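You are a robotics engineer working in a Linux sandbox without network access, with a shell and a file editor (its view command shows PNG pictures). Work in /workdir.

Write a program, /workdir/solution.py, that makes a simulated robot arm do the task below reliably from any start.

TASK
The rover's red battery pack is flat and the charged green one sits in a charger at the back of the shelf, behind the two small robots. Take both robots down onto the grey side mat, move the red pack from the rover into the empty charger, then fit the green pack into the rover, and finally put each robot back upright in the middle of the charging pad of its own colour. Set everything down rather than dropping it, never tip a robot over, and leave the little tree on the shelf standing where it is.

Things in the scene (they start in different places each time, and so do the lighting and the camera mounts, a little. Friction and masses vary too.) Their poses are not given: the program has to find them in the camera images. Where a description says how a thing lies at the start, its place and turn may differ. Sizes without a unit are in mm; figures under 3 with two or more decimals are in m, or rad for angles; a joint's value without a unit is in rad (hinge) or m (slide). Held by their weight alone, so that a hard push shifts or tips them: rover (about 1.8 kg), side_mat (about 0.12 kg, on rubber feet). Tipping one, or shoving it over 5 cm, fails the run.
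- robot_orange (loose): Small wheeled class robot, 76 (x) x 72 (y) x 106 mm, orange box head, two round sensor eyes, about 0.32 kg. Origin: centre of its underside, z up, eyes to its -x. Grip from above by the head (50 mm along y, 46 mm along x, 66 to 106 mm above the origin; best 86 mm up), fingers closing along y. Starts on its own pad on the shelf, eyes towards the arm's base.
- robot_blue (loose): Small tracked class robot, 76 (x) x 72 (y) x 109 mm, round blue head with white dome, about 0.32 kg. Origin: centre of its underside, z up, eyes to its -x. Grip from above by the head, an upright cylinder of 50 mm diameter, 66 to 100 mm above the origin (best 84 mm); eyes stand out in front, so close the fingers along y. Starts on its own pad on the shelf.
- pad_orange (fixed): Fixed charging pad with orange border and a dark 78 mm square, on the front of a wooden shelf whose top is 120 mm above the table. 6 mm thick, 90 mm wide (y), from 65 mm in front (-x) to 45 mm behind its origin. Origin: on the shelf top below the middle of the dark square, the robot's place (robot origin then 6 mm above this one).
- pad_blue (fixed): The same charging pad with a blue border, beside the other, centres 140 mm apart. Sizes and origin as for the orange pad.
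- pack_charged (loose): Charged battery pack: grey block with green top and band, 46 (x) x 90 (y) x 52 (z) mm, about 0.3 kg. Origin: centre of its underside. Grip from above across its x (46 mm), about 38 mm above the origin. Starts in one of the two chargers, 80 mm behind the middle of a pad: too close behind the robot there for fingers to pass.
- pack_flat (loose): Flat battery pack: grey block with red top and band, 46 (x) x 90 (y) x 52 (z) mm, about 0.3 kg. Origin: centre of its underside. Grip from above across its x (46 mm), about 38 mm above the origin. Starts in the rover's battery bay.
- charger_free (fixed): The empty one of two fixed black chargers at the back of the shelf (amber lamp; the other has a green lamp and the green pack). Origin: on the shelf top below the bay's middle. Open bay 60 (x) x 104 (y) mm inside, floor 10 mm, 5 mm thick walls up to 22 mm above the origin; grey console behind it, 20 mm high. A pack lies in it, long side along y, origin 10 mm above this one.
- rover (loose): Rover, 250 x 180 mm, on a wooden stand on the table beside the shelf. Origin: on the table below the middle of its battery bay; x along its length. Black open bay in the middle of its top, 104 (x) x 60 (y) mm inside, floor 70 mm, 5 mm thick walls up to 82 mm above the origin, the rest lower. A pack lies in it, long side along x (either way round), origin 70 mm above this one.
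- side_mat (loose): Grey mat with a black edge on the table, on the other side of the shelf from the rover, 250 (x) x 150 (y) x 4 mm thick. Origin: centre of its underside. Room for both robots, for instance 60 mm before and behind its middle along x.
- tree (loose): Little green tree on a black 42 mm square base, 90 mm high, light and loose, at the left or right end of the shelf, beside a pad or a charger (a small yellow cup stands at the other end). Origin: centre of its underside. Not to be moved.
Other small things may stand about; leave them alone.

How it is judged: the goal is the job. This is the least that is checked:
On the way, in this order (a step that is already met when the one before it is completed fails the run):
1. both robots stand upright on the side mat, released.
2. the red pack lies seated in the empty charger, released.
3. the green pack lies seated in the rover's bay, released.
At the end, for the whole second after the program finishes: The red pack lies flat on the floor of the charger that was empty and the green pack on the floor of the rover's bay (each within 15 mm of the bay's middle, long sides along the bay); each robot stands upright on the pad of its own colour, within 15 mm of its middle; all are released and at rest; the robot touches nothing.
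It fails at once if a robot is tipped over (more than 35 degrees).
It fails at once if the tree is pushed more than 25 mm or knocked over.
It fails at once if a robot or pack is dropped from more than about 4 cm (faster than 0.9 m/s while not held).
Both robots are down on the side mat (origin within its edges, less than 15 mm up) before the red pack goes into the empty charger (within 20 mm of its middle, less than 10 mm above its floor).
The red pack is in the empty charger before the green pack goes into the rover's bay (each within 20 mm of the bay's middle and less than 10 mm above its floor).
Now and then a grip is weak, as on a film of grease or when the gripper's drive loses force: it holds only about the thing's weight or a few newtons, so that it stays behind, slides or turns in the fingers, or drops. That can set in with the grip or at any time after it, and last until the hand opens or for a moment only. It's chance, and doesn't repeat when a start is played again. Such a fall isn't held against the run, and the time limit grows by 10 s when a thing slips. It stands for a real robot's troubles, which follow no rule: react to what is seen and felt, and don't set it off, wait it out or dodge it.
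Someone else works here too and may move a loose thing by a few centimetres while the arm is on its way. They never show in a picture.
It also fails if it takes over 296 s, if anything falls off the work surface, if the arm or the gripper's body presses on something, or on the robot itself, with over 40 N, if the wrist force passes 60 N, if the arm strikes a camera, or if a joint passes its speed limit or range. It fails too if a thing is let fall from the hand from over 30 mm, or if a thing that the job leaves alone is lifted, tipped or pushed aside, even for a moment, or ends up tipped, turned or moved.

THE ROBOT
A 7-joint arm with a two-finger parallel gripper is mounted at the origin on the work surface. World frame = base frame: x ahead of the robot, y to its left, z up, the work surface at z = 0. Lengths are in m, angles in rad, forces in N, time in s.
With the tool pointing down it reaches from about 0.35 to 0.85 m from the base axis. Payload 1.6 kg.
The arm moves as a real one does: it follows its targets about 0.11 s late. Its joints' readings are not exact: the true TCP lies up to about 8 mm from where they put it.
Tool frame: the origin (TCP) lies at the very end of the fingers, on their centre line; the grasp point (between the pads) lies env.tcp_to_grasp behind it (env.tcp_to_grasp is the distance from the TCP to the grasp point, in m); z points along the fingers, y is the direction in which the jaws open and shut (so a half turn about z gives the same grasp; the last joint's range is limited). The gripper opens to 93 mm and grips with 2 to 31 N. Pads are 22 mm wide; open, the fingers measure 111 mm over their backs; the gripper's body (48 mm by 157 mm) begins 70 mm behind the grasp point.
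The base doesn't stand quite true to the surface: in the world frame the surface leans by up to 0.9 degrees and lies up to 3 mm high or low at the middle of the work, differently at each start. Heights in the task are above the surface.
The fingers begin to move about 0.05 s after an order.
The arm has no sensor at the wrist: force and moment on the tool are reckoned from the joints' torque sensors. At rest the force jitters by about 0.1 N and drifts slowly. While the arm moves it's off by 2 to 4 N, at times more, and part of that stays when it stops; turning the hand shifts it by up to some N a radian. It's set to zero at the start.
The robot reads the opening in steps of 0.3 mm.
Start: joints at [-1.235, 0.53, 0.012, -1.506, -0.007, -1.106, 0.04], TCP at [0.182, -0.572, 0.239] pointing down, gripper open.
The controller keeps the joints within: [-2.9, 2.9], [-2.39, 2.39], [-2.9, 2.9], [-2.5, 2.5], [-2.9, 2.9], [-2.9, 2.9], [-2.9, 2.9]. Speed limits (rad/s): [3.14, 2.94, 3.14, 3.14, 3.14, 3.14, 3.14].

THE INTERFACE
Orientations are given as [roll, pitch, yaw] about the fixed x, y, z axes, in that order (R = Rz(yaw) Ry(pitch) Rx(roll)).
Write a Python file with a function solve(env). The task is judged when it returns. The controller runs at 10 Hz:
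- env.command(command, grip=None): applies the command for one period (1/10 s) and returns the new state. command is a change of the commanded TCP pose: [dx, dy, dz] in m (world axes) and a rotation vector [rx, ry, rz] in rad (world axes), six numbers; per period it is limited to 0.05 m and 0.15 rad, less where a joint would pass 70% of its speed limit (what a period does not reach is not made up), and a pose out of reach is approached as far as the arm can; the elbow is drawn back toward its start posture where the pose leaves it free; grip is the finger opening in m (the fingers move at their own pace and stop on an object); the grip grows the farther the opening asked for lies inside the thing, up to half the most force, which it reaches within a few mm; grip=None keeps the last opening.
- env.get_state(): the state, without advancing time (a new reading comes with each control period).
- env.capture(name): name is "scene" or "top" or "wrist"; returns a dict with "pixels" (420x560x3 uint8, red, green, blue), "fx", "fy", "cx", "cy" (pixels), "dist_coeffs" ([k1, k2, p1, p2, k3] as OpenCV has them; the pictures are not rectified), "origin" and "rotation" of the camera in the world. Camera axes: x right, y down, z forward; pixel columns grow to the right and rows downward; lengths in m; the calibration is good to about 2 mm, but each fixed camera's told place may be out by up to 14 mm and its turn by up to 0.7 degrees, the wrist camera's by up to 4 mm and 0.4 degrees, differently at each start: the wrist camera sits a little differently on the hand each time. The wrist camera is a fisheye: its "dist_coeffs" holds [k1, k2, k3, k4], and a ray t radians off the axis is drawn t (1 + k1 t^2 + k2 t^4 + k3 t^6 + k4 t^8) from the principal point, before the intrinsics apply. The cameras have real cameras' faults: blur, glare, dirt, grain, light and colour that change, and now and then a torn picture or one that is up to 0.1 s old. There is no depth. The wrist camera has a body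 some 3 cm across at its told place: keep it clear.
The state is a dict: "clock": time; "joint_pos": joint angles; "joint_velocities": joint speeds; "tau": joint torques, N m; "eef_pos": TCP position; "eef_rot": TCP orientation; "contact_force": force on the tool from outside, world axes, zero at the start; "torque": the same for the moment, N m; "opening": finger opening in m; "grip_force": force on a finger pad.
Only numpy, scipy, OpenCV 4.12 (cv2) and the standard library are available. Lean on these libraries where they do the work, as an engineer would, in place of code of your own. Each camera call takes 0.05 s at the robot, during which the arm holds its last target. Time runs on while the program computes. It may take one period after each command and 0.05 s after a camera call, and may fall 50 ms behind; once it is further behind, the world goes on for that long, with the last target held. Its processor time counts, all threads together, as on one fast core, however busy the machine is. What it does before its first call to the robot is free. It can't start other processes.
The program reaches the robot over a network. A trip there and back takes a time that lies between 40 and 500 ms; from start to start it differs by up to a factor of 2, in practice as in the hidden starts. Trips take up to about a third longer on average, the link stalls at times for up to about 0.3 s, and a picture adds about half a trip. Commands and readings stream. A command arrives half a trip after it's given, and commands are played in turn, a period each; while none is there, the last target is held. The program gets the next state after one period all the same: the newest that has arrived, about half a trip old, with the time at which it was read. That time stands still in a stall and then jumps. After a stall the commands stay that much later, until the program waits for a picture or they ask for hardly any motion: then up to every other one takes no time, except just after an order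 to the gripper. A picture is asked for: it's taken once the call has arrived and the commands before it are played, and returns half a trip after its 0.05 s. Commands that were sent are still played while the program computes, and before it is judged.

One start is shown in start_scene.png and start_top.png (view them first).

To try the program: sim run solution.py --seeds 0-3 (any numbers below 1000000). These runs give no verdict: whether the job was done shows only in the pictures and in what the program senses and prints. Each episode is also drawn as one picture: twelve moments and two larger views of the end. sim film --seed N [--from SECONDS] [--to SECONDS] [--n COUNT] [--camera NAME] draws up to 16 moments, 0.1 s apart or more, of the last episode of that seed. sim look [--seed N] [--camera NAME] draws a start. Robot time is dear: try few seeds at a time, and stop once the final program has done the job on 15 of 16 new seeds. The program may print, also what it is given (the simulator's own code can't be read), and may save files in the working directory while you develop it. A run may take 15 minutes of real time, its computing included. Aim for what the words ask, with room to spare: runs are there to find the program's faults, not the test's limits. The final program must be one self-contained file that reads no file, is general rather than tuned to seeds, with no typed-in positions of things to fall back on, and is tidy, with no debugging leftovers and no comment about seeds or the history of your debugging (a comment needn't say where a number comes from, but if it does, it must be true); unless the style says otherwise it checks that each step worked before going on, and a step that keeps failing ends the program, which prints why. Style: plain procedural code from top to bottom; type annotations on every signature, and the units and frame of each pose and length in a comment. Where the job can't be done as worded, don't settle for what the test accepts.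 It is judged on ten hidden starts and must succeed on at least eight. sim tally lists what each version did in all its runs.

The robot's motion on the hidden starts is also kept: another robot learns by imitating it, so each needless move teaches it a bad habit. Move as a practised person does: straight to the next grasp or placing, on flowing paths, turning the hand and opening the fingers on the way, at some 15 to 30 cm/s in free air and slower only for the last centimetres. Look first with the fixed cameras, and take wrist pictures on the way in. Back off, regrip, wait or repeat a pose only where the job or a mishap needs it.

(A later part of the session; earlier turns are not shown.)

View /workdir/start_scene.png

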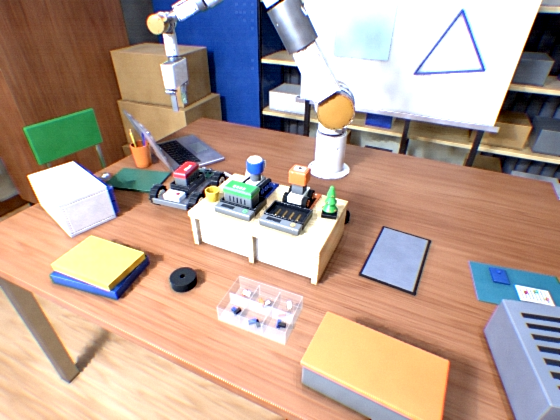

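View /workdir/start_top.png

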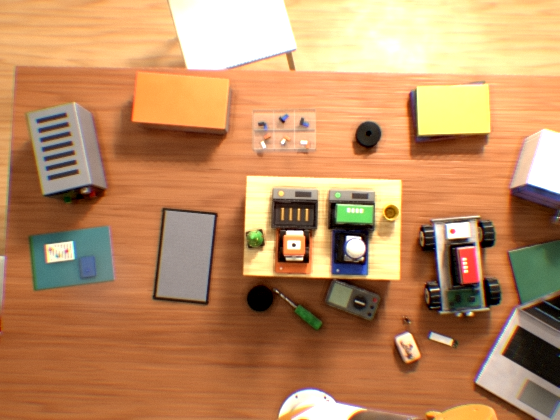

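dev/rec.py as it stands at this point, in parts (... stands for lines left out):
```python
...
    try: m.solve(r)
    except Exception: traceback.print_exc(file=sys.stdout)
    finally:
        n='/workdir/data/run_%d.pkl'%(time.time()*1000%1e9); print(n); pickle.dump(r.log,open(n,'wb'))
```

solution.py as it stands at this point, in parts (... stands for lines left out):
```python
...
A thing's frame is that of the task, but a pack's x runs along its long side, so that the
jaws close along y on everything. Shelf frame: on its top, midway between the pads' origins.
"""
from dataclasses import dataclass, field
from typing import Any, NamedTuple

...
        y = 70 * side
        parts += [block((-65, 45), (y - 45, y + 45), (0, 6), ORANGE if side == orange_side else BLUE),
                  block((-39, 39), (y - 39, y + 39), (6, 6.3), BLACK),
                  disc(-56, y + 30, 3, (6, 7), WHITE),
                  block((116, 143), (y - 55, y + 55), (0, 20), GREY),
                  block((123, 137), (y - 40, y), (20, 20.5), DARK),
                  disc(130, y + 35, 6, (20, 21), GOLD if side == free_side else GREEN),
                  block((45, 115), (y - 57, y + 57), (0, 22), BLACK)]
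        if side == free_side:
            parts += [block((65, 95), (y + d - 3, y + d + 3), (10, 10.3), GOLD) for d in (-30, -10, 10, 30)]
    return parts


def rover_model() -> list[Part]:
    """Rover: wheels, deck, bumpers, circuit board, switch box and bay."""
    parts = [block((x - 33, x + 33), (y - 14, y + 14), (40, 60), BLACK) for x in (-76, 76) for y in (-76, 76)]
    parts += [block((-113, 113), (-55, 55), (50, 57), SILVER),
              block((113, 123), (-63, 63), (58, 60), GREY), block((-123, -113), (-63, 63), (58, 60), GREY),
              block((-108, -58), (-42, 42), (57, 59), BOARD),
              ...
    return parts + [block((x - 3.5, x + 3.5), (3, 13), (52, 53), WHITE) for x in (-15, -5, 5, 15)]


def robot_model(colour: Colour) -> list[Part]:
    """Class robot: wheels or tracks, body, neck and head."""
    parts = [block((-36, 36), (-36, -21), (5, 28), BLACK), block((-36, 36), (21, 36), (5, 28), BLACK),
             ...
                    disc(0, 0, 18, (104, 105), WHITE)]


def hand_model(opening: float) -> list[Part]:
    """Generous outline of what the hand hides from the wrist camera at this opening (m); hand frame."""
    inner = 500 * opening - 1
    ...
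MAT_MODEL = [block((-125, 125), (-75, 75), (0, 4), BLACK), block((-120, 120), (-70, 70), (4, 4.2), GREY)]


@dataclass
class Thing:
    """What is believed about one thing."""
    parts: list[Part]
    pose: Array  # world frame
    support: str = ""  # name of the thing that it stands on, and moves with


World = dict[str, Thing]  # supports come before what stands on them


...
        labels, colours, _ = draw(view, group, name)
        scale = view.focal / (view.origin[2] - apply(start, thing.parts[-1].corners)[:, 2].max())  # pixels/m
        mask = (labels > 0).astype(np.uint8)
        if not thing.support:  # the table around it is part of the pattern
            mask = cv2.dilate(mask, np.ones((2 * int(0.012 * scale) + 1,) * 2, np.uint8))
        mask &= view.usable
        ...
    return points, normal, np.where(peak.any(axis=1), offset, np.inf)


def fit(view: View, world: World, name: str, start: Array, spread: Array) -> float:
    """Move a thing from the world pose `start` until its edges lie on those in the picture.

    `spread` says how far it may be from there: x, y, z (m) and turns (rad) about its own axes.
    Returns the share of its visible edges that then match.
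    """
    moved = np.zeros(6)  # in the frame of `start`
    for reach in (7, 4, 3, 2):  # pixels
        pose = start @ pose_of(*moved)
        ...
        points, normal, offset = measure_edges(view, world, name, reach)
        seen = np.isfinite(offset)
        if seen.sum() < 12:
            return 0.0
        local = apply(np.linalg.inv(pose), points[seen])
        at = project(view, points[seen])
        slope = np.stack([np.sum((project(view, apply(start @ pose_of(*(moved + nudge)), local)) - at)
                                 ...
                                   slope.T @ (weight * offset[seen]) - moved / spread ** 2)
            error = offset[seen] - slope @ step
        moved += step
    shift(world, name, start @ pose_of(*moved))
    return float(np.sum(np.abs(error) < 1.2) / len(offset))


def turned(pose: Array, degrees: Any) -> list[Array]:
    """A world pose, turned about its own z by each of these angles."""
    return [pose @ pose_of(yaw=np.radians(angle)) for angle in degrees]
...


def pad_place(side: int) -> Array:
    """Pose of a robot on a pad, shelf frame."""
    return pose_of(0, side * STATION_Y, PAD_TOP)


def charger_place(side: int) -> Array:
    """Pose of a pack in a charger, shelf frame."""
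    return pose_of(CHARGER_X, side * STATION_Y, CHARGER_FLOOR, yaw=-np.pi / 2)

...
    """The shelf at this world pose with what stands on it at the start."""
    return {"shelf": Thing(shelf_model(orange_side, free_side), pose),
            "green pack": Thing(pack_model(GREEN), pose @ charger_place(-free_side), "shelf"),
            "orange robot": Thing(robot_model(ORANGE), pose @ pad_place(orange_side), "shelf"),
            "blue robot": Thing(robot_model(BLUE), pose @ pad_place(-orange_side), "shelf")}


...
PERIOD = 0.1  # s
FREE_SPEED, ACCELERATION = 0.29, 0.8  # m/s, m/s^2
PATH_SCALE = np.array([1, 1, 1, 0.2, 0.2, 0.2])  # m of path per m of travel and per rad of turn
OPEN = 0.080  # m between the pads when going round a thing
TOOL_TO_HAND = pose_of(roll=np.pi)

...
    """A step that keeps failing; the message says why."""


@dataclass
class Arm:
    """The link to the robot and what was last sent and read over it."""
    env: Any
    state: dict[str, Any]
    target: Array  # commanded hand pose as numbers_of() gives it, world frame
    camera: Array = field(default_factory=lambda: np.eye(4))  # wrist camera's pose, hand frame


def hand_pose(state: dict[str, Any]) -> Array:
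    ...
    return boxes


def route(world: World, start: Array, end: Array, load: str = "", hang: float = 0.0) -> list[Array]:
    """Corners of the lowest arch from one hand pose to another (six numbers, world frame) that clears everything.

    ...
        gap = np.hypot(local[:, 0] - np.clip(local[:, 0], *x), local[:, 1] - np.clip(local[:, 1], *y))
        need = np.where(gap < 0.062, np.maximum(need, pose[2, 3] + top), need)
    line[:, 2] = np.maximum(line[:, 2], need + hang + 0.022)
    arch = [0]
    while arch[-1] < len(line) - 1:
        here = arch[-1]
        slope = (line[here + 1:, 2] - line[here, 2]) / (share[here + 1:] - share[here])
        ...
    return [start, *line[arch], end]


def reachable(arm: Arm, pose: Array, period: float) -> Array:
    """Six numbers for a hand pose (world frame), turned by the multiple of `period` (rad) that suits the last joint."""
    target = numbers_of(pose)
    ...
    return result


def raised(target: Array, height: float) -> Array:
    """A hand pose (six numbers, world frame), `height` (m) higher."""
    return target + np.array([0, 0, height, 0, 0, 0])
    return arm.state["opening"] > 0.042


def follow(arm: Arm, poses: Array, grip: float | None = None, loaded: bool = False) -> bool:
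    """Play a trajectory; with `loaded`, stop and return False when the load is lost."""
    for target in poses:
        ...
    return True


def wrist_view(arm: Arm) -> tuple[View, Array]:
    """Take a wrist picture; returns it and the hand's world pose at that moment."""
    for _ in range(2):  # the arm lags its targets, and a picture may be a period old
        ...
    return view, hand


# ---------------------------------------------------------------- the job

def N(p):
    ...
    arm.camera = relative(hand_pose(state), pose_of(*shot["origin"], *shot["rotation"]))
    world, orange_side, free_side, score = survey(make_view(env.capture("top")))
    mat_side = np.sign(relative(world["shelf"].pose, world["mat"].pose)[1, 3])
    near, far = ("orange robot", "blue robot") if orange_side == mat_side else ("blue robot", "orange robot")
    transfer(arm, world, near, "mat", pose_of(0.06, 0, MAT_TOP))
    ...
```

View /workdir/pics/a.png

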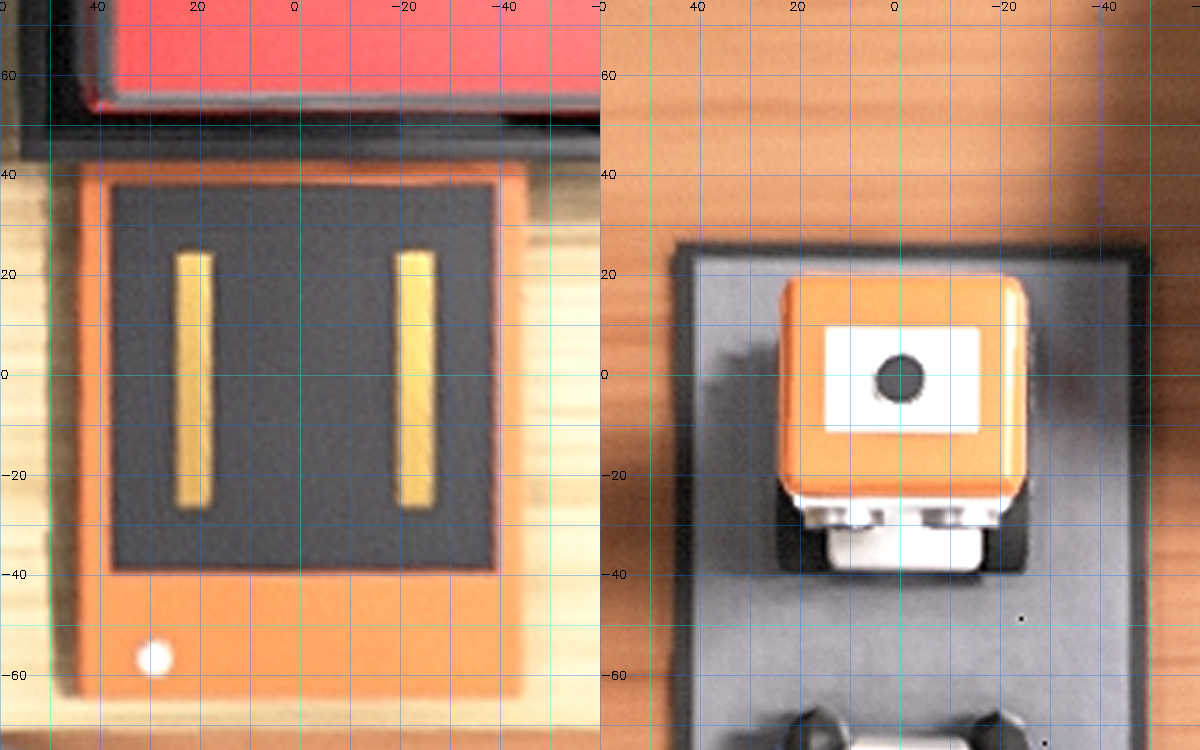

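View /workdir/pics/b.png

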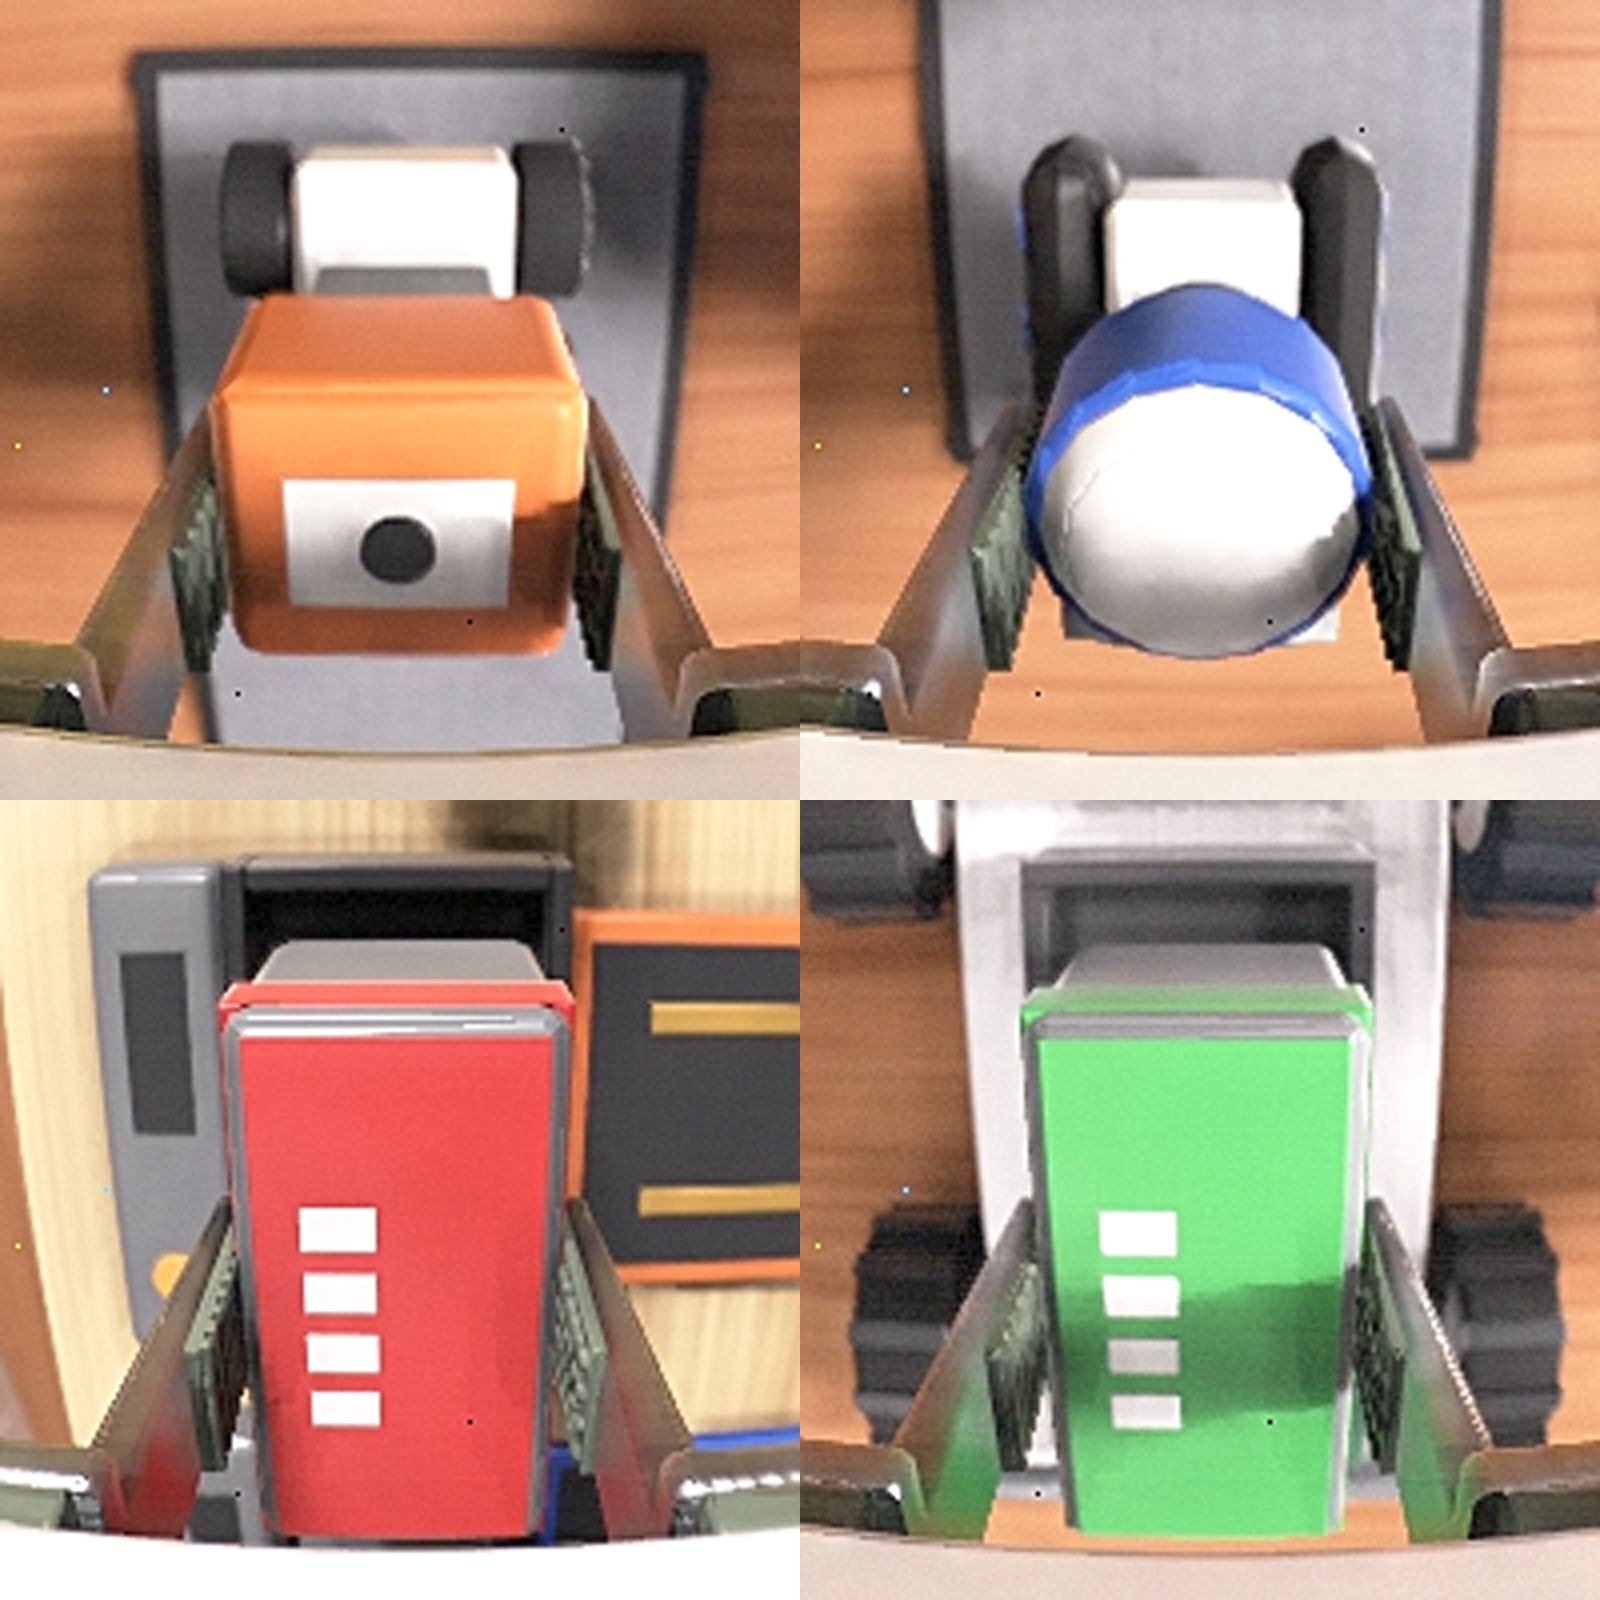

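```bash
cd /workdir/dev; python3 - <<'E'
v=open('vision.py').read()
v=v.replace('''                  disc(-56, y + 30, 3, (6, 7), WHITE),
''','''                  block((-25, 25), (y + 18.5, y + 25.5), (6, 6.8), GOLD),
                  block((-25, 25), (y - 25.5, y - 18.5), (6, 6.8), GOLD),
                  disc(-56, y + 30, 3, (6, 7), WHITE),
''')
v=v.replace('''        if side == free_side:
            parts += [block((65''','''        parts += [block((65''')
v=v.replace('''    parts = [block((x - 33, x + 33), (y - 14, y + 14), (40, 60), BLACK) for x in (-76, 76) for y in (-76, 76)]
''','''    parts = [block((x - half, x + half), (y - 14, y + 14), z, BLACK)
             for x in (-78, 78) for y in (-76, 76) for half, z in ((35, (38, 48)), (18, (70, 72)))]
''')
a=v.index('def robot_model');b=v.index('def hand_model')
v=v[:a]+'''def orange_robot_model() -> list[Part]:
    """Wheeled robot: wheels, body, neck, box head, label and button."""
    parts = [block((x - 16, x + 16), (y - 7, y + 7), (13, 24), BLACK) for x in (-21, 21) for y in (-29, 29)]
    return parts + [block((-37, 37), (-21, 21), (18, 33), WHITE), block((-17, 17), (-18, 18), (34, 66), DARK),
                    block((-23, 23), (-24.5, 24.5), (68, 104), ORANGE),
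                    block((-10, 10), (-15, 15), (106, 107), WHITE), disc(0, 0, 5, (107, 108.5), DARK)]


def blue_robot_model() -> list[Part]:
    """Tracked robot: tracks, body, neck, round head and dome."""
    parts = [block((-36, 36), (y - 7.5, y + 7.5), (10, 24), BLACK) for y in (-28.5, 28.5)]
    return parts + [block((-31, 31), (-19, 19), (22, 36), WHITE), disc(0, 0, 14, (36, 66), GREY),
                    disc(0, 0, 24.7, (66, 100), BLUE), disc(0, 0, 22.2, (100, 100.5), WHITE),
                    disc(0, 0, 18, (104, 105), WHITE)]


'''+v[b:]
v=v.replace('''    support: str = ""  # name of the thing that it stands on, and moves with
''','''    support: str = ""  # name of the thing that it stands on, and moves with
    grip_height: float = 0.0  # m above its origin; 0 for what is never picked up
    width: float = 0.0  # m between the pads when it is held
''')
v=v.replace("if not thing.support:  # the table","if not thing.width:  # the table")
a=v.index('def fit(');b=v.index('def turned')
f=v[a:b]
f=f.replace('spread: Array) -> float:','spread: Array) -> tuple[float, Array]:').replace('"""Move a thing from the world pose `start` until its edges lie on those in the picture.','"""Starting from the world pose `start`, find where a thing\'s edges lie on those in the picture.')
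f=f.replace('Returns the share of its visible edges that then match.','Returns the share of its visible edges that match, and the world pose.')
f=f.replace('    moved = np.zeros(6)  # in the frame of `start`','    before, share = world[name].pose, 0.0\n    moved = np.zeros(6)  # in the frame of `start`')
f=f.replace('            return 0.0\n','            share = 0.0\n            break\n')
f=f.replace('''    shift(world, name, start @ pose_of(*moved))
    return float(np.sum(np.abs(error) < 1.2) / len(offset))''','''        share = np.sum(np.abs(error) < 1.2) / len(offset)
    shift(world, name, before)
    return share, start @ pose_of(*moved)''')
v=v[:a]+f+v[b:]
v=v.replace('degrees: Any)','degrees: Iterable[float])').replace('from dataclasses','from collections.abc import Iterable\nfrom dataclasses')
t=open('task.py').read()
t=t[:t.index('# ---------------------------------------------------------------- the job')]
open('../solution.py','w').write(v+'''

#SURVEY
'''+t+'#JOB\n')
E
cat > survey.py <<'E'
# ---------------------------------------------------------------- the scene

SHELF_TOP, PAD_TOP, CHARGER_FLOOR, BAY_FLOOR, MAT_TOP = 0.120, 0.006, 0.010, 0.070, 0.004  # m above each origin
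STATION_Y, CHARGER_X = 0.070, 0.080  # m, shelf frame
SUPPORTS = ("shelf", "rover", "mat")

# Spreads for fit(): x, y, z (m), then roll, pitch, yaw (rad), in the thing's frame.
LEVEL = np.array([0.02, 0.02, 1e-5, 1e-5, 1e-5, 0.1])  # height and lean are known
LEANING = np.array([0.02, 0.02, 0.01, 0.005, 0.005, 0.1])  # stands on the table, which leans a little
ANYHOW = np.array([0.02, 0.02, 0.01, 0.08, 0.08, 0.1])  # may be propped up on an edge
GRIPPED = np.array([0.004, 0.005, 1e-5, 1e-5, 1e-5, 0.05])  # has stayed put in the fingers
SLIPPED = np.array([0.01, 0.005, 0.01, 1e-5, 0.1, 0.1])  # has slid or turned in them
GOOD_FIT = 0.45  # share of the edges that must match


def pad_place(side: int) -> Array:
    """Pose of a robot on a pad, shelf frame."""
    return pose_of(0, side * STATION_Y, PAD_TOP)


def charger_place(side: int) -> Array:
    """Pose of a pack in a charger, shelf frame."""
    return pose_of(CHARGER_X, side * STATION_Y, CHARGER_FLOOR, yaw=-np.pi / 2)


def shelf_things(pose: Array, orange_side: int, free_side: int) -> World:
    """The shelf at this world pose, with what stands on it at the start."""
    return {"shelf": Thing(shelf_model(orange_side, free_side), pose),
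            "green pack": Thing(pack_model(GREEN), pose @ charger_place(-free_side), "shelf", 0.038, 0.046),
            "orange robot": Thing(orange_robot_model(), pose @ pad_place(orange_side), "shelf", 0.086, 0.050),
            "blue robot": Thing(blue_robot_model(), pose @ pad_place(-orange_side), "shelf", 0.084, 0.050)}


def survey(view: View) -> tuple[World, int, int] | None:
    """Find everything in the top camera's view; also returns the sides of the orange pad and the free charger."""
    coarse = shrink(view, 2)
    pose = pose_of(*view.origin[:2], SHELF_TOP)
    layouts = {(orange, free): shelf_things(pose, orange, free) for orange in (1, -1) for free in (1, -1)}
    for picture, angles, reach in ((shrink(view, 3), [0], 0.45), (coarse, range(-15, 16, 3), 0.03), (view, [0], 0.01)):
        matches = {sides: search(picture, things, "shelf", turned(pose, angles), reach)[0]
                   for sides, things in layouts.items()}
        sides = max(matches, key=lambda key: matches[key][0])
        score, pose = matches[sides]
    world = {"mat": Thing(MAT_MODEL, np.eye(4)), "rover": Thing(rover_model(), np.eye(4)),
             "red pack": Thing(pack_model(RED), pose_of(z=BAY_FLOOR), "rover", 0.038, 0.046), **layouts[sides]}
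    shift(world, "shelf", pose)

    ends = [pose @ pose_of(0, side * 0.36, -SHELF_TOP) for side in (1, -1)]  # the table at either end of the shelf
    angles = [half_turn + angle for half_turn in (0, 180) for angle in range(-18, 19, 6)]
    rovers = [search(coarse, world, "rover", turned(end, angles), 0.16)[0] for end in ends]
    rover_end = int(rovers[1][0] > rovers[0][0])
    mat = search(coarse, world, "mat", turned(ends[1 - rover_end], range(-18, 19, 3)), 0.16)[0]
    if min(score, rovers[rover_end][0], mat[0]) < 0.45:
        return None
    for name, start in (("shelf", pose), ("rover", rovers[rover_end][1]), ("mat", mat[1])):
        shift(world, name, fit(view, world, name, start, LEVEL)[1])
    return world, *sides


def best_fit(view: View, world: World, name: str, starts: list[Array], spread: Array) -> tuple[float, Array]:
    """The best result of fit() from several world poses."""
    return max((fit(view, world, name, start, spread) for start in starts),
               key=lambda result: result[0], default=(0.0, world[name].pose))


def locate_support(view: View, world: World, name: str) -> bool:
    """Update the shelf, rover or mat from a wrist view; returns whether it was recognised."""
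    for angles in ([0], range(-20, 21, 5)):
        matches = search(shrink(view, 3), world, name, turned(world[name].pose, angles), 0.065)
        share, pose = best_fit(view, world, name, [start for _, start in matches[:2]], LEANING)
        if share > GOOD_FIT:
            shift(world, name, pose)
            return True
    return False


def locate_standing(view: View, world: World, name: str) -> bool:
    """Update a robot or pack that stands on its support, near where it was; returns whether it was recognised."""
    thing = world[name]
    angles = [0, -12, 12, 180] if name.endswith("pack") else [0, -12, 12]
    matches = search(shrink(view, 2), world, name, turned(thing.pose, angles), 0.06)
    share, pose = best_fit(view, world, name, [start for _, start in matches[:1]], LEVEL)
    if np.linalg.norm(pose[:3, 3] - thing.pose[:3, 3]) > 0.010:  # it was moved, perhaps off its pad or floor
        share, pose = fit(view, world, name, pose, ANYHOW)
    if share > GOOD_FIT:
        thing.pose = pose
    return share > GOOD_FIT


def locate_fallen(view: View, world: World, name: str) -> bool:
    """Look for a robot or pack at any turn, on any level, well around where it is thought to be."""
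    thing = world[name]
    levels = (world["mat"].pose[2, 3], world["rover"].pose[2, 3] + BAY_FLOOR, world["shelf"].pose[2, 3] + CHARGER_FLOOR)
    starts = [start for z in levels for start in turned(pose_of(*thing.pose[:2, 3], z), range(0, 360, 15))]
    matches = search(shrink(view, 3), world, name, starts, 0.13)
    share, pose = best_fit(view, world, name, [start for _, start in matches[:6]], ANYHOW)
    if share > GOOD_FIT:
        thing.pose = fit(view, world, name, pose, ANYHOW)[1]
    return share > GOOD_FIT


def locate_held(view: View, world: World, name: str, hand: Array, held: Array) -> Array | None:
    """Pose in the hand frame of the thing that is carried, given the hand's world pose and the expected `held`."""
    share, pose = fit(view, world, name, hand @ held, GRIPPED)
    loose_share, loose_pose = fit(view, world, name, pose, SLIPPED)
    change = numbers_of(relative(pose, loose_pose))
    if share > GOOD_FIT and abs(change[2]) < 0.003 and abs(change[4]) < 0.06:
        return relative(hand, pose)
    starts = [hand @ pose_of(z=-slide, pitch=pitch) @ held
              for slide in (0.004, 0.011, 0.018) for pitch in (-0.4, -0.2, 0, 0.2, 0.4)]
    matches = search(shrink(view, 2), world, name, starts, 0.015)
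    share, pose = best_fit(view, world, name, [loose_pose] + [start for _, start in matches[:4]], SLIPPED)
    return relative(hand, fit(view, world, name, pose, SLIPPED)[1]) if share > GOOD_FIT else None
E
cat > job.py <<'E'
# ---------------------------------------------------------------- the job

TRIES = 4  # for each step
LOOK_HEIGHT = 0.032  # m between the fingertips, or the load, and what is below while a picture is taken


def top_of(thing: Thing) -> float:
    """Height of a robot or pack (m)."""
    return thing.parts[-1].corners[:, 2].max()


def hand_target(arm: Arm, pose: Array, held: Array) -> Array:
    """Hand pose (six numbers, world frame) for a thing at the world pose `pose` and at `held` in the hand frame.

    Things are the same either way round, so this takes the way that turns the last joint least.
    """
    twist = arm.target[5] - np.arctan2(arm.target[1], arm.target[0])
    options = []
    for way in turned(pose, (0, 180)):
        target = numbers_of(way @ np.linalg.inv(held))
        bearing = np.arctan2(target[1], target[0])
        target[5] = bearing + wrap(target[5] - bearing)
        options.append((abs(target[5] - bearing - twist) + 10 * (abs(target[5] - bearing) > 2.4), target))
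    return min(options, key=lambda option: option[0])[1]


def grasp_target(arm: Arm, thing: Thing) -> Array:
    """Hand pose (six numbers, world frame) at which to close on a thing."""
    return hand_target(arm, thing.pose, pose_of(0, arm.middle, arm.env.tcp_to_grasp - thing.grip_height))


def in_place(world: World, name: str, support: str, place: Array) -> bool:
    """Whether a thing is believed to rest at `place`, a pose in its support's frame."""
    error = numbers_of(relative(world[support].pose @ place, world[name].pose))
    return bool(np.hypot(*error[:2]) < 0.010 and abs(error[2]) < 0.005
                and np.hypot(*error[3:5]) < 0.1 and abs(wrap(error[5], np.pi)) < 0.25)


def approach(arm: Arm, world: World, name: str) -> None:
    """Bring the open hand above a thing and measure its pose there."""
    thing = world[name]
    world[name] = world.pop(name)  # drawn last, so that nothing hides it
    for _ in range(TRIES):
        above = grasp_target(arm, thing)
        above[2] = thing.pose[2, 3] + top_of(thing) + LOOK_HEIGHT
        if not thing.support:  # it fell, and may lie close beside something tall
            above[2:5] = max(above[2], world["shelf"].pose[2, 3] + 0.14), 0, 0
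        if np.linalg.norm(above - arm.target) > 0.01:
            follow(arm, trajectory(route(world, arm.target, above, name), 0.016), OPEN)
        view, _ = wrist_view(arm)
        if not thing.support:
            if locate_fallen(view, world, name):
                return
        elif locate_support(view, world, thing.support):
            if locate_standing(view, world, name) or locate_fallen(view, world, name):
                return
    raise Failure(f"the {name} was not found standing upright")


def grasp(arm: Arm, world: World, name: str) -> Array:
    """Lower the hand round a thing and close it; returns the thing's pose in the hand frame."""
    thing = world[name]
    target = grasp_target(arm, thing)
    entry = numbers_of(pose_of(*target) @ pose_of(z=top_of(thing) - thing.grip_height + 0.025))
    entry[5] = target[5]
    rest = arm.state["contact_force"][2]
    for pose in trajectory([arm.target, entry, target], 0.007, 0.06, 0.012):
        step(arm, pose)
        if arm.state["contact_force"][2] - rest > 15:
            raise Mishap("the fingers met something on the way down")
    for _ in range(20):
        step(arm, target, CLOSED)
        if arm.state["grip_force"] > 10 or not holding(arm):
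            break
    else:
        raise Mishap("the grip is weak")
    if abs(arm.state["opening"] - thing.width) > 0.006:
        raise Mishap("the fingers did not close on its sides")
    held = relative(pose_of(*target), thing.pose)
    return held


def carry(arm: Arm, world: World, name: str, held: Array, goal: Array) -> None:
    """Lift the load, at `held` in the hand frame, and take it to just above the world pose `goal`."""
    above = raised(hand_target(arm, goal, held), LOOK_HEIGHT)
    follow(arm, trajectory(route(world, arm.target, above, name, -held[2, 3]), 0.016), loaded=True)


def aim(arm: Arm, world: World, name: str, held: Array, support: str) -> Array:
    """Measure the load and its support in one picture; returns the load's pose in the hand frame."""
    thing = world[name]
    for _ in range(TRIES):
        view, hand = wrist_view(arm)
        check_load(arm)
        thing.pose, thing.support = hand @ held, ""
        seen = locate_held(view, world, name, hand, held)
        if seen is not None:
            thing.pose = hand @ seen
            for part in thing.parts:
                paint(view.usable, view, part, thing.pose, 0)
            if locate_support(view, world, support):
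                return seen
    raise Failure(f"the {name} in the hand, or the {support} below it, was not recognised")


def lower(arm: Arm, target: Array) -> bool:
    """Lower the load to a hand pose (six numbers, world frame); returns whether it came to rest at that height."""
    rest = arm.state["contact_force"][2]
    for pose in trajectory([arm.target, raised(target, 0.020), raised(target, -0.0007)], 0.004, 0.02, 0.006):
        follow(arm, [pose], loaded=True)
        if arm.state["contact_force"][2] - rest > 15:
            break
    for _ in range(60):
        height = arm.state["eef_pos"][2] - target[2]  # m
        push = arm.state["contact_force"][2] - rest  # N
        if push > 15 or (push > 4 and height < 0.004):
            print('   touch', round(1000*height,1), round(push,1), round(1000*(arm.target[2]-target[2]),1))
            return height < 0.007
        arrived = arm.state["eef_pos"][2] - arm.target[2] < 0.0008
        if arrived and height < -0.012:
            break
        follow(arm, [raised(arm.target, -0.0015 * arrived)], loaded=True)
    return False


def set_down(arm: Arm, world: World, name: str, held: Array, support: str, place: Array) -> None:
    """Set the load down at `place`, a pose in its support's frame, and let go once the support bears it."""
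    for _ in range(TRIES):
        held = aim(arm, world, name, held, support)
        arm.middle = held[1, 3]
        target = hand_target(arm, world[support].pose @ place, held)
        if lower(arm, target):
            world[name].pose, world[name].support = pose_of(*target) @ held, support
            follow(arm, [arm.target] * 2, OPEN)
            return
        print(f"The {name} did not come to rest where it should; looking again.")
        follow(arm, trajectory([arm.target, raised(target, LOOK_HEIGHT)], 0.004), loaded=True)
    raise Failure(f"the {name} does not sit down on the {support}")


def transfer(arm: Arm, world: World, name: str, support: str, place: Array) -> None:
    """Move a thing to `place`, a pose in its support's frame, starting afresh after a mishap."""
    thing = world[name]
    for _ in range(TRIES + 1):
        approach(arm, world, name)
        if in_place(world, name, support, place):
            thing.support = support
            return
        origin, old_support = thing.pose, thing.support
        try:
            held = grasp(arm, world, name)
            carry(arm, world, name, held, world[support].pose @ place)
            set_down(arm, world, name, held, support, place)
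            return
        except Mishap as mishap:
            print(f"The {name}: {mishap}; trying again.", arm.state['clock'])
            thing.pose, thing.support = origin, old_support
            lost_at = arm.state["eef_pos"][:2]  # m, world frame
            if np.linalg.norm(lost_at - origin[:2, 3]) > 0.03:
                thing.pose, thing.support = pose_of(*lost_at, origin[2, 3], yaw=arm.target[5]), ""
            follow(arm, [arm.target] * 2, OPEN)
    raise Failure(f"the {name} could not be moved to the {support}")


def swap_packs(env: Any) -> None:
    """Do the whole job, or raise Failure."""
    state = env.get_state()
    shot = env.capture("wrist")
    camera = relative(hand_pose(state), pose_of(*shot["origin"], *shot["rotation"]))
    arm = Arm(env, state, numbers_of(hand_pose(state)), camera)
    for _ in range(TRIES):
        found = survey(make_view(env.capture("top")))
        if found:
            break
    else:
        raise Failure("the shelf, rover and mat were not all found in the top camera's picture")
    world, orange_side, free_side = found

    # The robot nearer the mat leaves first and returns last, so neither is carried over the other.
    mat_side = 1 if relative(world["shelf"].pose, world["mat"].pose)[1, 3] > 0 else -1
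    near, far = ("orange robot", "blue robot") if orange_side == mat_side else ("blue robot", "orange robot")
    transfer(arm, world, near, "mat", pose_of(0.06, 0, MAT_TOP))
    transfer(arm, world, far, "mat", pose_of(-0.06, 0, MAT_TOP))
    transfer(arm, world, "red pack", "shelf", charger_place(free_side))
    transfer(arm, world, "green pack", "rover", pose_of(z=BAY_FLOOR))
    transfer(arm, world, far, "shelf", pad_place(-mat_side))
    transfer(arm, world, near, "shelf", pad_place(mat_side))
    follow(arm, trajectory([arm.target, raised(arm.target, 0.08)], 0.01))
    view, _ = wrist_view(arm)
    locate_support(view, world, "shelf")
    for name in (near, far, "red pack"):
        locate_standing(view, world, name)


def solve(env: Any) -> None:
    """Entry point."""
    try:
        swap_packs(env)
        print("Done.")
    except Failure as failure:
        print(f"Stopped: {failure}.")
E
python3 - <<'E'
s=open('../solution.py').read()
s=s.replace('#SURVEY\n',open('survey.py').read()).replace('#JOB\n',open('job.py').read())
a=s.index('def reachable');b=s.index('def raised');s=s[:a]+s[b:]
s=s.replace('OPEN = 0.080  # m between the pads when going round a thing','OPEN, CLOSED = 0.080, 0.030  # m between the pads, as asked for round a thing and to grip it')
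s=s.replace('''@dataclass
class Arm:''','''class Mishap(Exception):
    """A grip that failed or was lost, and can be tried again."""


@dataclass
class Arm:''')
s=s.replace('''    camera: Array = field(default_factory=lambda: np.eye(4))  # wrist camera's pose, hand frame
''','''    camera: Array  # the wrist camera's told pose, hand frame
    middle: float = 0.0  # m, hand frame: the y at which that camera sees a gripped thing
''').replace('dataclass, field','dataclass')
a=s.index('def follow');b=s.index('def wrist_view')
s=s[:a]+'''def check_load(arm: Arm) -> None:
    """Raise Mishap if the fingers have closed on nothing."""
    if not holding(arm):
        raise Mishap("it slipped out of the fingers")


def follow(arm: Arm, poses: Iterable[Array], grip: float | None = None, loaded: bool = False) -> None:
    """Command hand poses (six numbers, world frame), a period each; if `loaded`, watch that the load stays."""
    for target in poses:
        step(arm, target, grip)
        if loaded:
            check_load(arm)


'''+s[b:]
s=s.replace('''    arch = [0]
''','''    line[0, 2] = max(line[0, 2], start[2] + lift)
    arch = [0]
''').replace('''load: str = "", hang: float = 0.0) -> list[Array]:''','''load: str, hang: float = 0.0, lift: float = 0.0) -> list[Array]:''')
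s=s.replace('''route(world, arm.target, above, name, -held[2, 3])''','''route(world, arm.target, above, name, -held[2, 3], 0.05)''')
s=s.replace('''route(world, arm.target, above, name), 0.016''','''route(world, arm.target, above, name, 0, 0.05 * (arm.target[2] < above[2] + 0.0)), 0.016''') if 0 else s
s=s.replace('''route(world, arm.target, above, name), 0.016''','''route(world, arm.target, above, ""), 0.016''')
open('../solution.py','w').write(s)
E
cat > rec.py <<'E'
import pickle, time, traceback, importlib.util, sys, numpy as np
class Rec:
    def __init__(s,env): s.env=env; s.log=[]; s.tcp_to_grasp=env.tcp_to_grasp; s.t=0
    def command(s,c,grip=None):
        st=s.env.command(c,grip); s.log.append(('cmd',list(c),grip,st)); s.t=st['clock']; return st
    def get_state(s):
        st=s.env.get_state(); s.log.append(('state',st)); return st
    def capture(s,n):
        c=s.env.capture(n); s.log.append(('cap',n,c)); return c
spec=importlib.util.spec_from_file_location('sol','/workdir/solution.py');m=importlib.util.module_from_spec(spec);sys.modules['sol']=m;spec.loader.exec_module(m)
def N(p):
    n=m.numbers_of(p);return ' '.join('%.1f'%v for v in np.r_[n[:3]*1000,np.degrees(n[3:])])
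def solve(env):
    r=Rec(env);shares=[]
    fit=m.fit
    def f(*a):
        o=fit(*a);shares.append(round(float(o[0]),2));return o
    m.fit=f
    def hook(n):
        g=getattr(m,n)
        def h(view,world,name,*a):
            shares.clear();snap=lambda:{k:(t.pose.copy(),t.support) for k,t in world.items()}
            b=snap();o=g(view,world,name,*a);t=world[name]
            r.log.append(('loc',n,name,a,b,snap(),o,list(shares)))
            p=o if n=='locate_held' else m.relative(world[t.support].pose,t.pose) if t.support else t.pose
            print('%5.1f'%r.t,n[7:11],name,shares,'' if o is not False and o is not None else 'FAILED',N(p) if p is not None else '')
            return o
        setattr(m,n,h)
    for n in dir(m):
        if n.startswith('locate_'): hook(n)
    sv=m.survey
    def s2(v):
        o=sv(v); r.log.append(('sides',o and o[1:])); return o
    m.survey=s2
    try: m.solve(r)
    except Exception: traceback.print_exc(file=sys.stdout)
    finally:
        n='/workdir/data/run_%d.pkl'%(time.time()*1000%1e9); print(n); pickle.dump(r.log,open(n,'wb'))
E
cd ..; time sim run dev/rec.py --seeds 9,11,2 || sim run dev/rec.py --seeds 9-11
```

```text
seed 9: ran (71.62 s, 2.08 s of it while the program computed)
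  peaks (forces smoothed over 0.04 s; joint_speed as a share of its limit): {'wrist_N': 16.41, 'joint_speed': 0.22}; upsets: ['side_mat was moved 22 mm at 13.9 s']
  printed:
      5.0 supp shelf [0.66]  554.2 9.3 116.6 -0.4 0.4 1.6
      5.0 stan orange robot [0.7]  1.9 -68.8 6.0 -0.0 0.0 4.2
    The orange robot: it slipped out of the fingers; trying again. 8.05
      9.3 supp shelf [0.7]  554.3 9.4 117.1 -0.5 0.6 1.6
      9.3 stan orange robot [0.74]  2.3 -70.9 6.0 -0.0 0.0 4.4
     14.1 held orange robot [0.6, 0.62]  0.1 -1.2 -74.5 0.0 0.0 -0.0
     14.1 supp mat [0.78]  513.4 -359.2 -1.8 -0.0 0.0 5.4
       touch 2.0 6.0 -0.7
     18.8 supp shelf [0.76]  553.3 8.0 118.4 -0.4 0.9 1.6
     18.8 stan blue robot [0.77]  -2.7 69.3 5.9 0.0 0.0 -0.2
     23.9 held blue robot [0.46, 0.66, 0.66, 0.65, 0.65, 0.66, 0.64, 0.67]  -0.4 -1.0 -75.6 0.0 -1.0 0.2
     23.9 supp mat [0.7]  512.8 -359.6 -1.2 -0.0 0.1 4.9
       touch 0.7 10.9 -0.7
     30.2 supp rover [0.52]  517.7 390.3 -6.1 -0.3 -0.1 -3.0
     30.2 stan red pack [0.65]  2.5 -1.0 70.0 0.0 -0.0 0.6
     35.4 held red pack [0.92, 0.95]  1.1 -1.4 -26.5 0.0 0.0 -0.1
     35.4 supp shelf [0.79]  551.2 9.1 119.3 -0.8 0.7 1.7
       touch 1.8 9.4 -0.7
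     38.9 supp shelf [0.79]  551.7 9.8 117.8 -0.5 0.8 1.7
     38.9 stan green pack [0.86]  82.4 -72.6 10.0 0.0 -0.0 -91.2
     44.1 held green pack [0.77, 0.78]  -0.8 -1.2 -26.5 0.0 -0.0 -0.1
     44.1 supp rover [0.52]  517.5 390.2 -6.1 -0.4 -0.0 -2.8
       touch 2.8 15.1 -0.7
     49.8 supp mat [0.72]  513.1 -359.7 -0.7 -0.0 0.1 5.1
     49.8 stan blue robot [0.8]  -59.5 0.2 4.0 -0.0 0.0 -0.3
     55.1 held blue robot [0.63, 0.62]  -0.4 -1.0 -72.5 0.0 0.0 0.2
     55.1 supp shelf [0.73]  553.2 8.0 118.7 -0.4 0.9 1.7
       touch -1.7 12.9 -3.7
     61.3 supp mat [0.66]  513.3 -359.2 -0.5 -0.0 0.1 5.1
     61.3 stan orange robot [0.69]  60.3 -0.5 4.0 -0.0 0.0 0.4
     66.2 held orange robot [0.49, 0.52]  0.6 -1.3 -74.5 0.0 0.0 0.5
     66.2 supp shelf [0.65]  554.3 9.5 117.7 -0.5 0.9 1.4
       touch 0.9 6.7 -0.7
     69.4 supp shelf [0.71]  554.3 9.2 117.6 -0.5 1.0 1.5
     69.4 stan orange robot [0.79]  -1.7 -70.3 6.0 -0.0 0.0 -0.5
     69.4 stan blue robot [0.55]  -0.7 69.9 6.0 0.0 -0.0 3.3
     69.4 stan red pack [0.89]  79.7 70.7 10.0 0.0 0.0 -89.6
    Done.
    /workdir/data/run_221220965.pkl
seed 11: ran (77.82 s, 2.52 s of it while the program computed)
  peaks (forces smoothed over 0.04 s; joint_speed as a share of its limit): {'wrist_N': 33.56, 'joint_speed': 0.23}
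  printed:
      5.4 supp shelf [0.79]  559.3 -4.1 113.2 -0.7 0.3 -5.3
      5.4 stan orange robot [0.72]  -0.1 -72.7 6.0 -0.0 -0.0 3.4
    The orange robot: it slipped out of the fingers; trying again. 9.1667
     10.6 supp shelf [0.75]  559.4 -4.2 113.3 -0.8 0.4 -5.3
     10.6 stan orange robot [0.83]  0.3 -74.4 6.0 -0.0 0.0 3.1
     15.9 held orange robot [0.65, 0.57, 0.53, 0.53, 0.54, 0.54, 0.57, 0.56]  0.2 -0.9 -77.6 -0.0 -0.8 0.2
     15.9 supp mat [0.76]  535.8 -364.3 -6.9 0.0 -0.0 5.3
       touch 0.4 11.0 -0.7
     21.2 supp shelf [0.83]  558.6 -5.2 115.0 -0.7 0.3 -5.2
     21.2 stan blue robot [0.77]  -2.5 70.0 6.0 -0.0 0.0 -3.1
     26.7 held blue robot [0.55, 0.69]  -0.0 -0.3 -72.5 -0.0 -0.0 0.1
     26.7 supp mat [0.84]  535.4 -364.2 -7.0 -0.0 -0.0 4.9
       touch 3.6 22.8 -0.7
     32.5 supp rover [0.43, 0.43, 0.55]  540.8 351.6 -10.1 -0.6 -0.3 -8.9
     32.5 stan red pack [0.7]  1.0 -0.8 70.0 0.0 0.0 -1.0
     38.3 held red pack [0.55, 0.82, 0.83, 0.9, 0.46, 0.84, 0.67, 0.83]  2.9 -0.8 -23.3 -0.0 -1.8 -0.3
     38.3 supp shelf [0.81]  561.1 -0.1 115.4 -0.7 0.0 -5.2
       touch 2.0 4.9 -0.7
     42.4 supp shelf [0.81]  561.6 0.5 114.6 -0.4 0.1 -5.2
     42.4 stan green pack [0.89]  83.3 -70.8 10.0 0.0 0.0 -89.5
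     48.2 held green pack [0.83, 0.9]  -0.3 -0.7 -26.5 0.0 -0.0 0.1
     48.2 supp rover [0.55]  540.6 351.9 -9.5 -0.8 -0.2 -8.8
       touch 2.0 5.2 -0.7
     54.1 supp mat [0.83]  535.2 -364.1 -6.2 -0.2 -0.0 4.7
     54.1 stan blue robot [0.84]  -61.9 0.3 4.0 -0.0 -0.0 -1.0
     59.6 held blue robot [0.6, 0.62]  0.0 -0.6 -72.5 0.0 -0.0 2.0
     59.6 supp shelf [0.76]  558.8 -4.9 115.4 -0.6 0.1 -5.2
       touch -2.3 6.7 -3.7
     66.2 supp mat [0.73]  535.1 -363.6 -5.2 -0.2 -0.1 4.7
     66.2 stan orange robot [0.72]  60.9 -0.4 4.0 -0.0 0.0 0.4
     71.3 held orange robot [0.63, 0.68]  -0.1 -0.8 -74.5 -0.0 0.0 -0.1
     71.3 supp shelf [0.76]  559.6 -3.8 113.5 -0.8 0.1 -5.4
       touch -0.4 4.7 -2.2
     75.2 supp shelf [0.78]  559.3 -4.2 113.5 -0.8 0.3 -5.4
     75.2 stan orange robot [0.82]  0.1 -70.8 6.0 -0.0 -0.0 0.2
     75.2 stan blue robot [0.56]  0.5 69.4 6.0 -0.0 -0.0 2.6
     75.2 stan red pack [0.88]  79.9 71.4 10.0 0.0 0.0 -89.6
    Done.
    /workdir/data/run_221224874.pkl
seed 2: ran (69.28 s, 2.12 s of it while the program computed)
  peaks (forces smoothed over 0.04 s; joint_speed as a share of its limit): {'wrist_N': 25.07, 'joint_speed': 0.21}; upsets: ['side_mat was moved 19 mm at 9.7 s']
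  printed:
      4.9 supp shelf [0.78]  575.5 -36.3 115.6 0.1 0.4 -4.8
      4.9 stan blue robot [0.68]  -2.3 -72.5 6.0 0.0 0.0 2.0
      9.9 held blue robot [0.51, 0.62, 0.63, 0.61, 0.55, 0.52, 0.62, 0.64]  0.8 0.1 -75.6 0.0 -1.1 1.7
      9.9 supp mat [0.67]  580.6 -392.8 -8.9 -0.0 0.0 1.7
       touch -0.8 8.5 -2.2
     15.7 supp shelf [0.83]  574.3 -37.1 117.0 0.5 0.3 -4.9
     15.7 stan orange robot [0.7]  1.9 70.4 6.0 -0.0 0.0 -4.4
     21.1 held orange robot [0.52, 0.6]  0.5 -0.2 -74.5 -0.0 0.0 0.6
     21.1 supp mat [0.7]  580.5 -393.5 -9.3 0.0 0.0 1.6
       touch 3.3 15.1 -0.7
     26.9 supp rover [0.57]  566.1 340.9 -0.8 0.0 0.3 5.8
     26.9 stan red pack [0.83]  -1.7 0.1 70.0 0.0 0.0 -1.4
     32.5 held red pack [0.78, 0.77]  0.8 -0.1 -26.5 0.0 -0.0 -0.0
     32.5 supp shelf [0.87]  578.1 -32.5 116.4 0.4 0.2 -4.8
       touch -0.1 7.2 -2.2
     37.0 supp shelf [0.88]  576.8 -33.3 116.9 0.2 0.4 -4.8
     37.0 stan green pack [0.9]  82.7 71.1 10.0 0.0 0.0 -90.0
     42.4 held green pack [0.88, 0.87]  -0.1 -0.2 -26.5 0.0 -0.0 0.1
     42.4 supp rover [0.54]  566.5 340.9 -1.8 -0.0 0.2 5.8
       touch 2.4 4.2 -0.7
     48.0 supp mat [0.73]  580.7 -393.7 -9.8 0.1 -0.0 1.7
     48.0 stan orange robot [0.71]  -62.9 0.2 4.0 -0.0 0.0 0.9
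     53.2 held orange robot [0.66, 0.76]  -0.1 -0.3 -74.5 0.0 0.0 0.3
     53.2 supp shelf [0.77]  574.2 -37.0 116.9 0.5 0.3 -4.8
       touch -1.5 5.4 -2.2
     58.8 supp mat [0.65]  580.8 -392.6 -8.3 0.1 -0.1 1.6
     58.8 stan blue robot [0.72]  59.5 -0.5 4.0 0.0 0.0 -1.5
     63.6 held blue robot [0.55, 0.63]  0.4 0.4 -72.5 0.0 0.0 0.7
     63.6 supp shelf [0.77]  575.5 -35.8 115.3 0.3 0.4 -4.8
       touch 1.2 4.0 -0.7
     66.9 supp shelf [0.84]  575.3 -36.2 115.6 0.2 0.6 -4.8
     66.9 stan blue robot [0.78]  -0.3 -70.1 6.0 0.0 0.0 -1.0
     66.9 stan orange robot [0.57]  0.2 70.1 6.0 0.0 0.0 -1.6
     66.9 stan red pack [0.99]  79.5 -70.4 10.0 0.0 0.0 -90.1
    Done.
    /workdir/data/run_221207924.pkl
seed 2 drawn, picture: /workdir/pics/film_6_2.png
seed 9 drawn, picture: /workdir/pics/film_6_9.png
seed 11 drawn, picture: /workdir/pics/film_6_11.png
3 run

real	1m31.001s
user	0m0.026s
sys	0m0.007s
```

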